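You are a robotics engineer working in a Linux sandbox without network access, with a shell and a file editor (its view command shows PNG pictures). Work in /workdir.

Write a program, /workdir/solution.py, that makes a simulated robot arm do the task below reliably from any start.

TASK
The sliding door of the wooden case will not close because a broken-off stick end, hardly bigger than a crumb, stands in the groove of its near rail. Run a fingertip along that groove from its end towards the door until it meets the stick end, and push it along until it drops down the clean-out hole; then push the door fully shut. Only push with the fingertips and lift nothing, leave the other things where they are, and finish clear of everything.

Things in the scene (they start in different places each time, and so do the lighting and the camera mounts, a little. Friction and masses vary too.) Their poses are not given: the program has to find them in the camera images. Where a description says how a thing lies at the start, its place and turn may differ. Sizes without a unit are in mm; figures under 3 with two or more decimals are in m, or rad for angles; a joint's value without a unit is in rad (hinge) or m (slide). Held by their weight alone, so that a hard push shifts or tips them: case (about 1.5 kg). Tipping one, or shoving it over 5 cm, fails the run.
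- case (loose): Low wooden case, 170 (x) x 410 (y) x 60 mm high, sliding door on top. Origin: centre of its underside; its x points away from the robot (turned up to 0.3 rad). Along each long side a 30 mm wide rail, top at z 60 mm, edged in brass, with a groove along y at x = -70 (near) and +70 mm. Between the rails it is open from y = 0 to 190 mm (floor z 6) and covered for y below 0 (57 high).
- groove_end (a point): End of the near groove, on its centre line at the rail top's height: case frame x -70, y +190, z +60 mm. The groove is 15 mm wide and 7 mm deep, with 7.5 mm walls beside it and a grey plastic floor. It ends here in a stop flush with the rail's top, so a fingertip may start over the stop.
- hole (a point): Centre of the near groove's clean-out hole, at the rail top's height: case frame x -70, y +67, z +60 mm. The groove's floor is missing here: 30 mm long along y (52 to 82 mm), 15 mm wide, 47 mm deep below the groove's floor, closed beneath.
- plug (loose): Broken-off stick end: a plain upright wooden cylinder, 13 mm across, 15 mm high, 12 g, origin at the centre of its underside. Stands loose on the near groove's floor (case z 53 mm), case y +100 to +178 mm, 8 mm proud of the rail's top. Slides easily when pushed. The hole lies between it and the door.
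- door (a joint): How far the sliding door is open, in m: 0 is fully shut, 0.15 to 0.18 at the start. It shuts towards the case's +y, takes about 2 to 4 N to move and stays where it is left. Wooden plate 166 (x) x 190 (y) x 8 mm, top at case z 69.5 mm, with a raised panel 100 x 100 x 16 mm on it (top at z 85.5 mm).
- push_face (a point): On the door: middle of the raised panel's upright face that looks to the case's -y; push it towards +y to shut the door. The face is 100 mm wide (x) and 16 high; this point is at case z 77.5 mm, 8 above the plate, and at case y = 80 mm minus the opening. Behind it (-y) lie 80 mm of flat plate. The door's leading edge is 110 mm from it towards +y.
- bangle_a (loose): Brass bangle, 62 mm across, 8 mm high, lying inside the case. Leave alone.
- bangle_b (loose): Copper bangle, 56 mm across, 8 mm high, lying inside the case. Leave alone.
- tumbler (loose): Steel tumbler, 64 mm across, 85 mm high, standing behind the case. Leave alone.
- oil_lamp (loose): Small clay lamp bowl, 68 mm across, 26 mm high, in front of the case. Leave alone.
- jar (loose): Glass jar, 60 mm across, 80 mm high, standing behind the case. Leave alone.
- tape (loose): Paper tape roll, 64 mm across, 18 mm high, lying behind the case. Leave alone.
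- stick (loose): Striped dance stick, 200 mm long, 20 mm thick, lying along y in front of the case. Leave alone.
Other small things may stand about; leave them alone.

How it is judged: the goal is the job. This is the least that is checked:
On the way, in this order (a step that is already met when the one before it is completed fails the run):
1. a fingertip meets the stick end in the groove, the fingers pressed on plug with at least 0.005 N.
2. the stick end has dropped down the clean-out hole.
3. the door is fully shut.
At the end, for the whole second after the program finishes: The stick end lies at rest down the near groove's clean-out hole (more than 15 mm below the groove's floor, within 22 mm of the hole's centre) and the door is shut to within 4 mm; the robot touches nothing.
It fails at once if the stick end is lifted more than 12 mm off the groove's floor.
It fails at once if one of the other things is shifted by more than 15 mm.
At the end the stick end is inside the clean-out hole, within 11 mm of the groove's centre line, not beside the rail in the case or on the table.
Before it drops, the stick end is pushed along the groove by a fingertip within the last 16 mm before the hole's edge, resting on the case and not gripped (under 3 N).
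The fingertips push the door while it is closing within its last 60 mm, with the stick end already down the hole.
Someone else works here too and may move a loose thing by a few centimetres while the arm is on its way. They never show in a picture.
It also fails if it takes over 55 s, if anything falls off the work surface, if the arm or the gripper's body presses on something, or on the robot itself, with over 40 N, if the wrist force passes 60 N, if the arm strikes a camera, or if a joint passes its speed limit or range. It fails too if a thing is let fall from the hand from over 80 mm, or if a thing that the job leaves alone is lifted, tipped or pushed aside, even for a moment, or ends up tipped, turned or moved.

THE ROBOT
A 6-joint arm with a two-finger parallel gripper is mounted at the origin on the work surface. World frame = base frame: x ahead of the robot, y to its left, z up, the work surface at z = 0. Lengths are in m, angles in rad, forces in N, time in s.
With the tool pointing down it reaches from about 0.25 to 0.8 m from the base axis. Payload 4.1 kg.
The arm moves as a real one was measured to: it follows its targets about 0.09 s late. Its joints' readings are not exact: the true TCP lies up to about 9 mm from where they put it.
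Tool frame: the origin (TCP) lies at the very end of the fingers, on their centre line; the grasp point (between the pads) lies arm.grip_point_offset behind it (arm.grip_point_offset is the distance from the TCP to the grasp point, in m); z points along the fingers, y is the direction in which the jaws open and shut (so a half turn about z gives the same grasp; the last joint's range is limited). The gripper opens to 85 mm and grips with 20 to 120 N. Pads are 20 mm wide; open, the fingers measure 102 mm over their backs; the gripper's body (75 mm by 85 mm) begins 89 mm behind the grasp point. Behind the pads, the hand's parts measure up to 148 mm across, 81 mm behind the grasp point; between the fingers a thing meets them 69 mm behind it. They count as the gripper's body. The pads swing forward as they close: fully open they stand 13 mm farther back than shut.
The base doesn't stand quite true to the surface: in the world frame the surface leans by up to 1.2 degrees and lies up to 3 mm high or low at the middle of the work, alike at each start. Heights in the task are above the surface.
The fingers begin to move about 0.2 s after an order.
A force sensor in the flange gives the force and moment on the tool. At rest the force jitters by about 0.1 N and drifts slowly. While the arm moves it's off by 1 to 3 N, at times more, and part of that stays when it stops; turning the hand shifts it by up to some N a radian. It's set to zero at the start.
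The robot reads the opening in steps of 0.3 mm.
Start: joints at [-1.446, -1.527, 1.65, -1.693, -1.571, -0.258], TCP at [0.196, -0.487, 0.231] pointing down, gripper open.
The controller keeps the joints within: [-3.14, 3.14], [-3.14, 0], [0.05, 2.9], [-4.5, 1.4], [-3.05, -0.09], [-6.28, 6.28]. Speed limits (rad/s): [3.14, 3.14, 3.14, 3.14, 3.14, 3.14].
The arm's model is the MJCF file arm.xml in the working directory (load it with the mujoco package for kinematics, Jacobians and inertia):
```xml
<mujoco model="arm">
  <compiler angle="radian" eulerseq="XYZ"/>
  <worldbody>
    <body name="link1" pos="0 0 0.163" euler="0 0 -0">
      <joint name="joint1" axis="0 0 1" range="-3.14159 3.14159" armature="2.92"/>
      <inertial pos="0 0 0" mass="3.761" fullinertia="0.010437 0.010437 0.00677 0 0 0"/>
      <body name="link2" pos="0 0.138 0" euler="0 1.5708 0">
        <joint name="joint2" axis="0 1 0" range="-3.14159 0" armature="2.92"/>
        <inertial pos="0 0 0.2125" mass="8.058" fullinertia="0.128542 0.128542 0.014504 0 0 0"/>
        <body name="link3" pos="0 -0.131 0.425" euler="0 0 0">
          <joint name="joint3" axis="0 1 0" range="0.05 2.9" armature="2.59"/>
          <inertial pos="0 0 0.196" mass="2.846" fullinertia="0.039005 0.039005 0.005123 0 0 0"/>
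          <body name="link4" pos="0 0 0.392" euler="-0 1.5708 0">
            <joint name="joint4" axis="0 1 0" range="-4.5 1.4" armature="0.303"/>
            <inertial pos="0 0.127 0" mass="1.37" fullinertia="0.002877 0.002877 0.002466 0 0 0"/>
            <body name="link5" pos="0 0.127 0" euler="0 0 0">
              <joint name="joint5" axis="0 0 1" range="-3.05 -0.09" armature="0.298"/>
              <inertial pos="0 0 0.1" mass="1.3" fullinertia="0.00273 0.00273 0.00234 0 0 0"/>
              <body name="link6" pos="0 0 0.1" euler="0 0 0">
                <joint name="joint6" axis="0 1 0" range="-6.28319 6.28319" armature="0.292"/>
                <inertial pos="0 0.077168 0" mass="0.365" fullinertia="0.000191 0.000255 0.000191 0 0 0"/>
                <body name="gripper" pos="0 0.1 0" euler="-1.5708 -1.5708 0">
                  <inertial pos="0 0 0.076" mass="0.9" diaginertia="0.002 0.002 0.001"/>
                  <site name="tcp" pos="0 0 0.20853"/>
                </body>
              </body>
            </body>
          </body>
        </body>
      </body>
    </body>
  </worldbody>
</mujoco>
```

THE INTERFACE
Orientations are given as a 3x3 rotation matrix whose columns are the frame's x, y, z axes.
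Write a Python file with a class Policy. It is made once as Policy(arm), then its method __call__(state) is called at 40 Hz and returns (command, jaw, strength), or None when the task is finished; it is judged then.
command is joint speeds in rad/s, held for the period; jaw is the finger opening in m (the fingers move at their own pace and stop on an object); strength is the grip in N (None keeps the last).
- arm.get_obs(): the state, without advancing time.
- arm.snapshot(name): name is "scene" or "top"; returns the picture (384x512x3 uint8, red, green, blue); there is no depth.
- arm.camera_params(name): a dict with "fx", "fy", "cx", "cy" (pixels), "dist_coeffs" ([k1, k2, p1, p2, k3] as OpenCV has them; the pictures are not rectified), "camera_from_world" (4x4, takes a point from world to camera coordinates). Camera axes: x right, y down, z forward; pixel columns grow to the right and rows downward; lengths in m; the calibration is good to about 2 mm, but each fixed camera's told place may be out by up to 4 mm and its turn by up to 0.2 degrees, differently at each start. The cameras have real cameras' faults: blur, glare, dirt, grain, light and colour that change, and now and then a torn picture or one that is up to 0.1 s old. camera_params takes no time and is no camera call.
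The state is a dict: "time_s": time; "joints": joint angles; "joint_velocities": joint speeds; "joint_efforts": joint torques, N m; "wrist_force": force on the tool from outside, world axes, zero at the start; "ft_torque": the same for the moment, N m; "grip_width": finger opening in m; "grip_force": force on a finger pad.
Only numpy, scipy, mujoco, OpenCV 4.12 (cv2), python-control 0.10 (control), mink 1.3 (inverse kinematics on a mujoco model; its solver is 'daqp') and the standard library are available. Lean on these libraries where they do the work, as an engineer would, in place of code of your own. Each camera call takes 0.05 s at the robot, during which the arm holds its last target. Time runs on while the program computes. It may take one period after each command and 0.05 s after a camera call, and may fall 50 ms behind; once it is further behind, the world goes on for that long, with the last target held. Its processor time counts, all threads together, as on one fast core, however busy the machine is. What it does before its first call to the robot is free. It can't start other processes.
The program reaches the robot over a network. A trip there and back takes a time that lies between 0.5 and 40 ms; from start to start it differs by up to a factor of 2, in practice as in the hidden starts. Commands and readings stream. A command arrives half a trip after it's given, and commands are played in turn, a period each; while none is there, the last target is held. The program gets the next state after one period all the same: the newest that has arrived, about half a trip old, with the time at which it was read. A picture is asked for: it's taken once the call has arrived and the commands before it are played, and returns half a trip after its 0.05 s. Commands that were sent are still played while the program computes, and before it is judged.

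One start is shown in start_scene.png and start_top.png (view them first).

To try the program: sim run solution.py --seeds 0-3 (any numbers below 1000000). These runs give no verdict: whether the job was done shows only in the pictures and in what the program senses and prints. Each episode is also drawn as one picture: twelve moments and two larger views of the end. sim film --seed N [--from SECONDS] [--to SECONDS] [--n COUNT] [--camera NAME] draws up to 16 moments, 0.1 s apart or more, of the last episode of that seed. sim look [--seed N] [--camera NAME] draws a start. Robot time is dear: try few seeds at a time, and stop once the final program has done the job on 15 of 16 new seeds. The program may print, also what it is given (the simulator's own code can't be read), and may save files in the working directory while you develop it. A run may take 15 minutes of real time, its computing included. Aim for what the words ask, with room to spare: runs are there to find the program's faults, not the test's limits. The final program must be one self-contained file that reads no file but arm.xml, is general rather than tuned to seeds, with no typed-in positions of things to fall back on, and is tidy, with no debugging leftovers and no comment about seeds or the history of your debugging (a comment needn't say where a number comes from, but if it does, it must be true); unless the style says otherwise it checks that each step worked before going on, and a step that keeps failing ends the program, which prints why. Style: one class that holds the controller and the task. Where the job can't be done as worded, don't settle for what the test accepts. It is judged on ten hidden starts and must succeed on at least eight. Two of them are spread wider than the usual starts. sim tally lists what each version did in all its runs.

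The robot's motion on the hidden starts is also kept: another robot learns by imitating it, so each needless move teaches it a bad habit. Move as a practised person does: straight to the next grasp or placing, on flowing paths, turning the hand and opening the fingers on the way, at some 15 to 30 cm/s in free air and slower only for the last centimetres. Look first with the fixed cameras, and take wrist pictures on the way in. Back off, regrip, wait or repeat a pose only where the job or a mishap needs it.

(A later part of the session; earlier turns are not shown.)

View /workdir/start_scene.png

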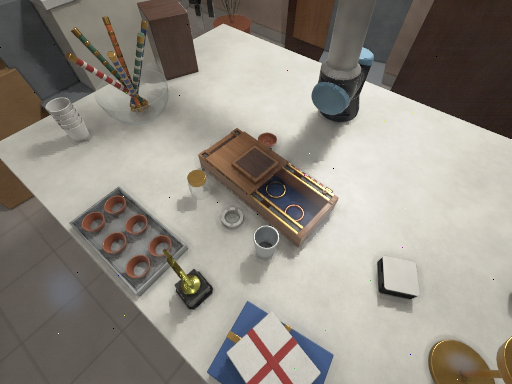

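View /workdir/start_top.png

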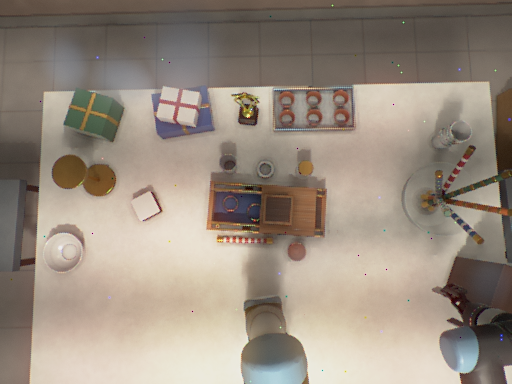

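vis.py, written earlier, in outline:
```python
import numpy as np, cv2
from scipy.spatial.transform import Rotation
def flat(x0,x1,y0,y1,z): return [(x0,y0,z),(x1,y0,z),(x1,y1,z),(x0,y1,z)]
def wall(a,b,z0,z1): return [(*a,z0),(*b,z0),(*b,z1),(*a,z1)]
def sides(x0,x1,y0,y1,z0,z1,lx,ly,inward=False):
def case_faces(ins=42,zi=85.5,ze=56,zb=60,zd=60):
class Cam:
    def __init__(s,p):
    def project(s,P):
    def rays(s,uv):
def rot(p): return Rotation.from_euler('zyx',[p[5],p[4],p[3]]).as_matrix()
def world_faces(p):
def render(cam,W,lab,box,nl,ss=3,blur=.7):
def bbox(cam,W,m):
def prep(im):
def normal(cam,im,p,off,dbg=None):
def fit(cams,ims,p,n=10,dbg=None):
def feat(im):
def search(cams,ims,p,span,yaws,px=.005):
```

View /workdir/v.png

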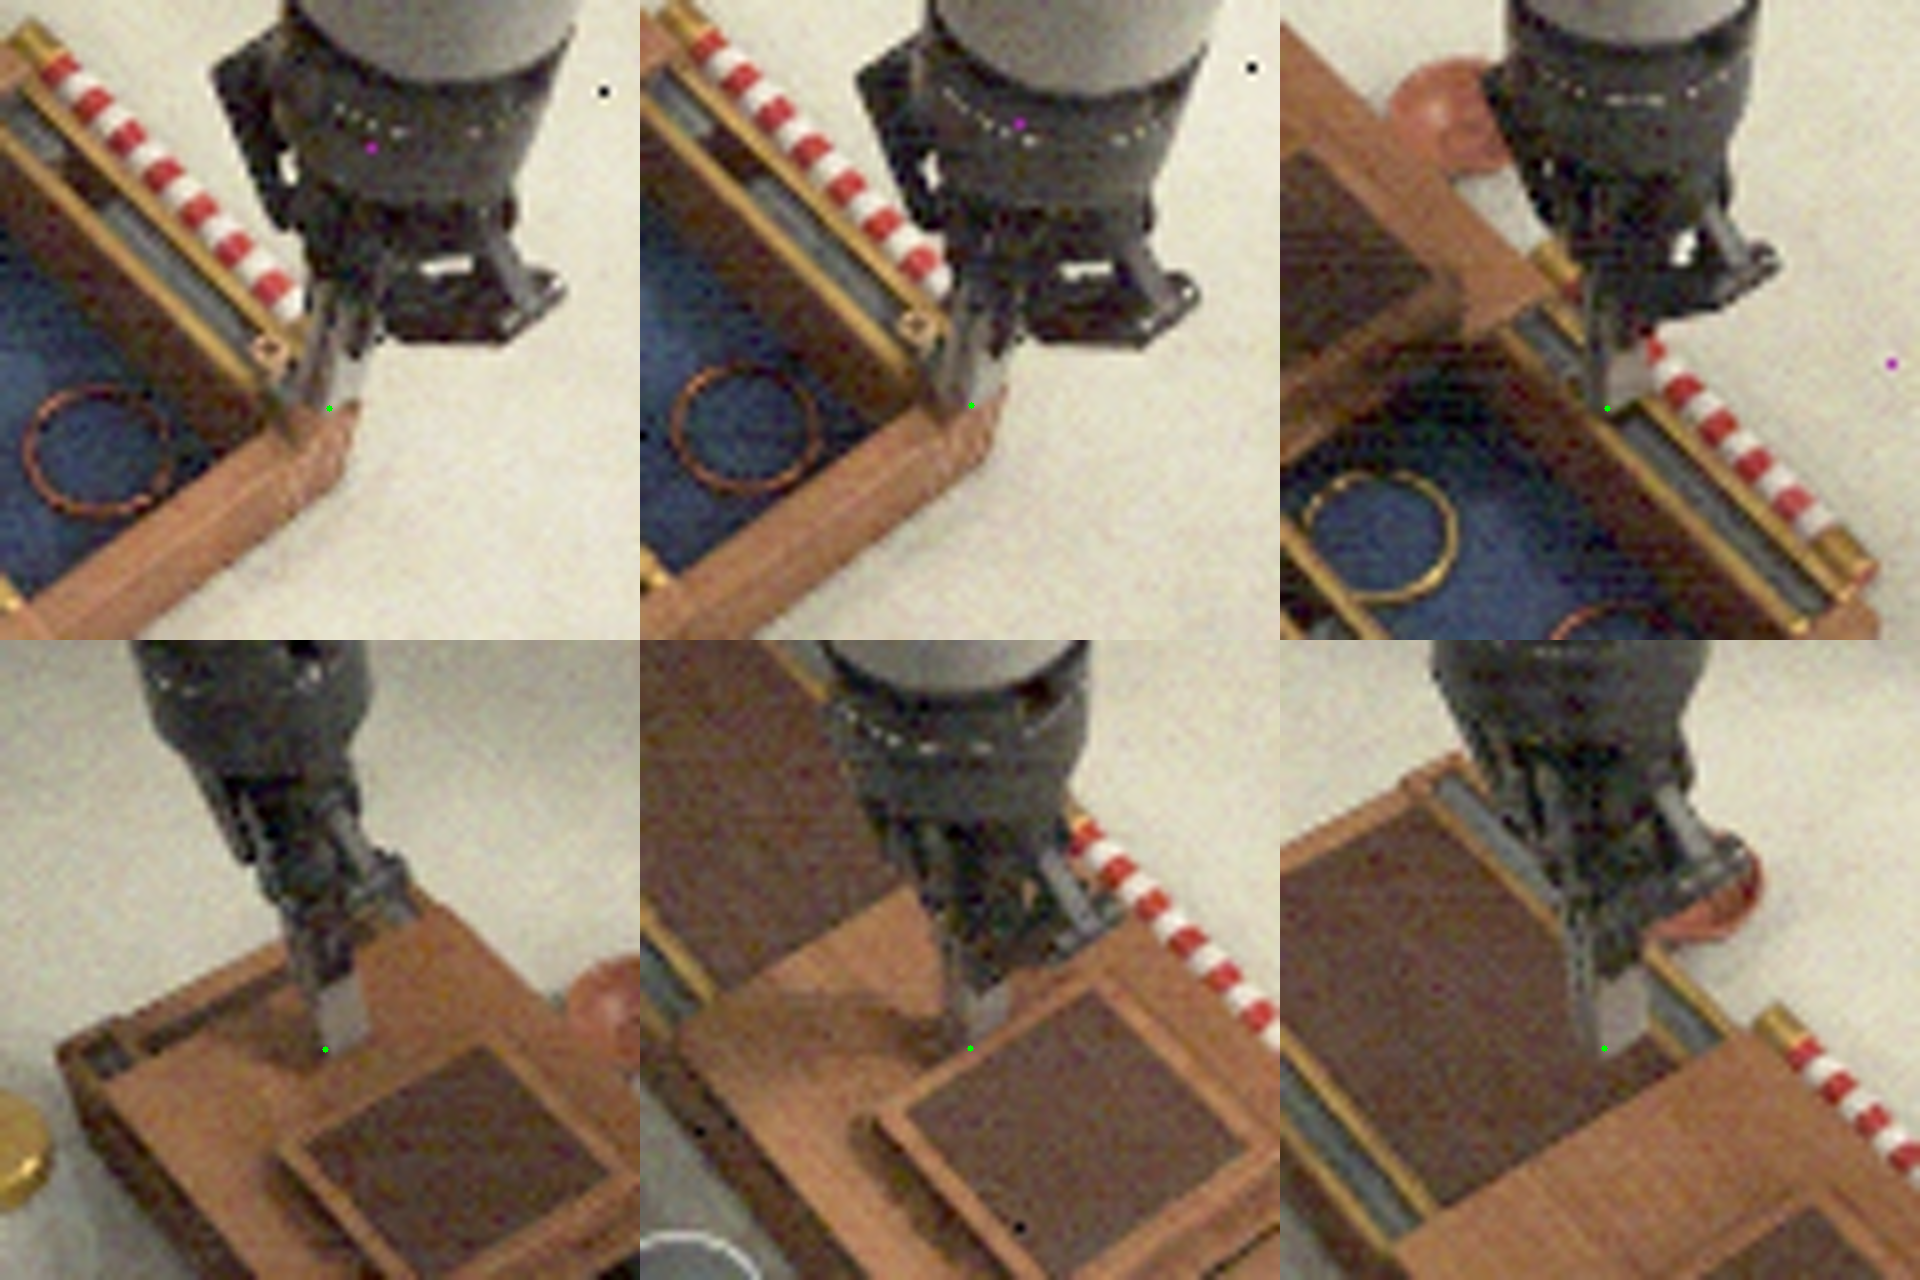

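```bash
cd /workdir; cat > t3.py <<'E'
import pickle,sys
from vis import *
np.set_printoptions(precision=1,suppress=True,linewidth=150)
d=pickle.load(open('data/run0.pkl','rb'));log=d['log'];cams=[Cam(c) for c in d['cp']];p=d['case'];C=rot(p)
for k,(tag,st,ims) in enumerate(d['pics']):
    q=p.copy()
    if k>=5:q[6]=0.001
    print(tag,fit(cams,[prep(i) for i in ims],q,20,[])[0]*1000)
print([round(l[1]['grip_force'],3) for l in log if l[0]=='run'])
print([round(l[1]['grip_force'],2) for l in log if l[0] in('push','creep')])
E
python t3.py
```

```text
 [ 528.4  -39.3    9.     0.6  -11.  -244.1  165.2    3.9    1.1]
hover [ 527.   -40.3    7.8   -3.2   -1.9 -245.6  166.6    5.8    2. ]
up [ 527.1  -40.     7.7    0.    -1.7 -247.6  166.7    5.7    1.8]
run [ 527.9  -39.9    8.5   -4.1   -7.4 -246.9  163.9    4.4    0.7]
over [ 527.8  -39.7    8.6   -1.7   -5.5 -245.9  164.7    3.7    0.4]
hold [ 529.5  -33.5   10.5   21.6    1.1 -256.4   -4.9    4.5    1. ]
out [ 529.8  -33.3    9.1   20.3   -6.3 -258.5   -4.5    2.4   -6. ]
[0.0, 0.0, 0.0, 0.0, 0.0, 0.0, 0.0, 0.0, 0.0, 0.0, 0.0, 0.0, 0.0, 0.0, 0.0, 0.0, 0.0, 0.0, 0.0, 0.0, 0.0, 0.0, 0.0, 0.0, 0.0, 0.0, 0.0, 0.0, 0.0, 0.0, 0.0, 0.0, 0.0, 0.0, 0.0, 0.0, 0.043, 0.02, 0.015, 0.023, 0.02, 0.022, 0.022, 0.023, 0.024, 0.025, 0.026, 0.028, 0.029, 0.03, 0.03, 0.03, 0.03, 0.029, 0.028, 0.029, 0.03, 0.03, 0.029, 0.028, 0.03, 0.03, 0.028, 0.03, 0.03, 0.028, 0.029, 0.03, 0.028, 0.03, 0.03, 0.028, 0.03, 0.03, 0.027, 0.03, 0.029, 0.029, 0.028, 0.03, 0.028, 0.028, 0.03, 0.027, 0.029, 0.029, 0.012, 0.0, 0.0, 0.0, 0.0, 0.0, 0.0, 0.0, 0.0, 0.0, 0.0, 0.0, 0.0, 0.0, 0.0, 0.0, 0.0, 0.0, 0.0, 0.0, 0.0, 0.0, 0.0, 0.0, 0.0, 0.0, 0.0, 0.0, 0.0, 0.0, 0.0, 0.0, 0.0, 0.0, 0.0, 0.0, 0.0, 0.0, 0.0]
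[0.0, 0.0, 0.0, 0.0, 0.0, 0.0, 0.0, 0.0, 0.0, 0.0, 0.0, 0.0, 0.0, 0.0, 0.0, 0.0, 0.0, 0.0, 0.0, 0.0, 0.0, 0.0, 0.0, 0.0, 0.0, 0.0, 0.0, 0.0, 0.0, 0.0, 0.0, 0.0, 0.0, 0.0, 0.0, 0.0, 0.0, 0.0, 0.0, 0.0, 0.28, 0.36, 0.88, 1.07, 1.15, 1.18, 1.19, 1.19, 1.2, 1.2, 1.2, 1.2, 1.2, 1.21, 1.21, 1.21, 1.21, 1.21, 1.21, 1.21, 1.21, 1.21, 1.21, 1.21, 1.21, 1.21, 1.21, 1.2, 1.2, 1.2, 1.2, 1.19, 1.19, 1.19, 1.19, 1.18, 1.18, 1.18, 1.17, 1.17, 1.16, 1.16, 1.15, 1.15, 1.15, 1.14, 1.13, 1.13, 1.12, 1.12, 1.11, 1.11, 1.1, 1.1, 1.09, 1.08, 1.08, 1.08, 1.07, 1.07, 1.06, 1.05, 1.05, 1.05, 1.04, 1.03, 1.03, 1.02, 1.02, 1.01, 1.01, 1.01, 1.01, 1.0, 1.0, 0.99, 0.99, 0.99, 0.99, 0.99, 0.99, 0.99, 1.03, 1.03, 1.02, 1.02, 1.02, 1.02, 1.02, 1.02, 1.02, 1.02, 1.02, 1.02, 1.02, 1.01, 1.02, 1.02, 1.02, 1.02, 1.02, 1.02, 1.01, 1.02, 1.02, 1.02, 1.02, 1.02, 1.02, 1.02, 1.02, 1.01, 1.01, 1.02, 1.02, 1.02, 1.01, 1.02, 1.02, 1.01, 1.02, 1.02, 1.02, 1.01, 1.02, 1.02, 1.02, 1.02, 1.02, 1.02, 1.02, 1.02, 1.02, 1.01, 1.02, 1.02, 1.02, 1.02, 1.02, 1.02, 1.02, 1.02, 1.02, 1.02, 1.01, 1.02, 1.02, 1.02, 1.02, 1.02, 1.02, 1.02, 1.02, 1.02, 1.02, 1.02, 1.02, 1.02, 1.02, 1.02, 1.7, 1.59, 1.49, 1.5, 1.5, 1.51, 1.5, 1.5, 1.5, 1.5, 1.5, 1.5, 1.5, 1.5, 1.49, 1.49, 1.49, 1.49, 1.49, 1.49]
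```

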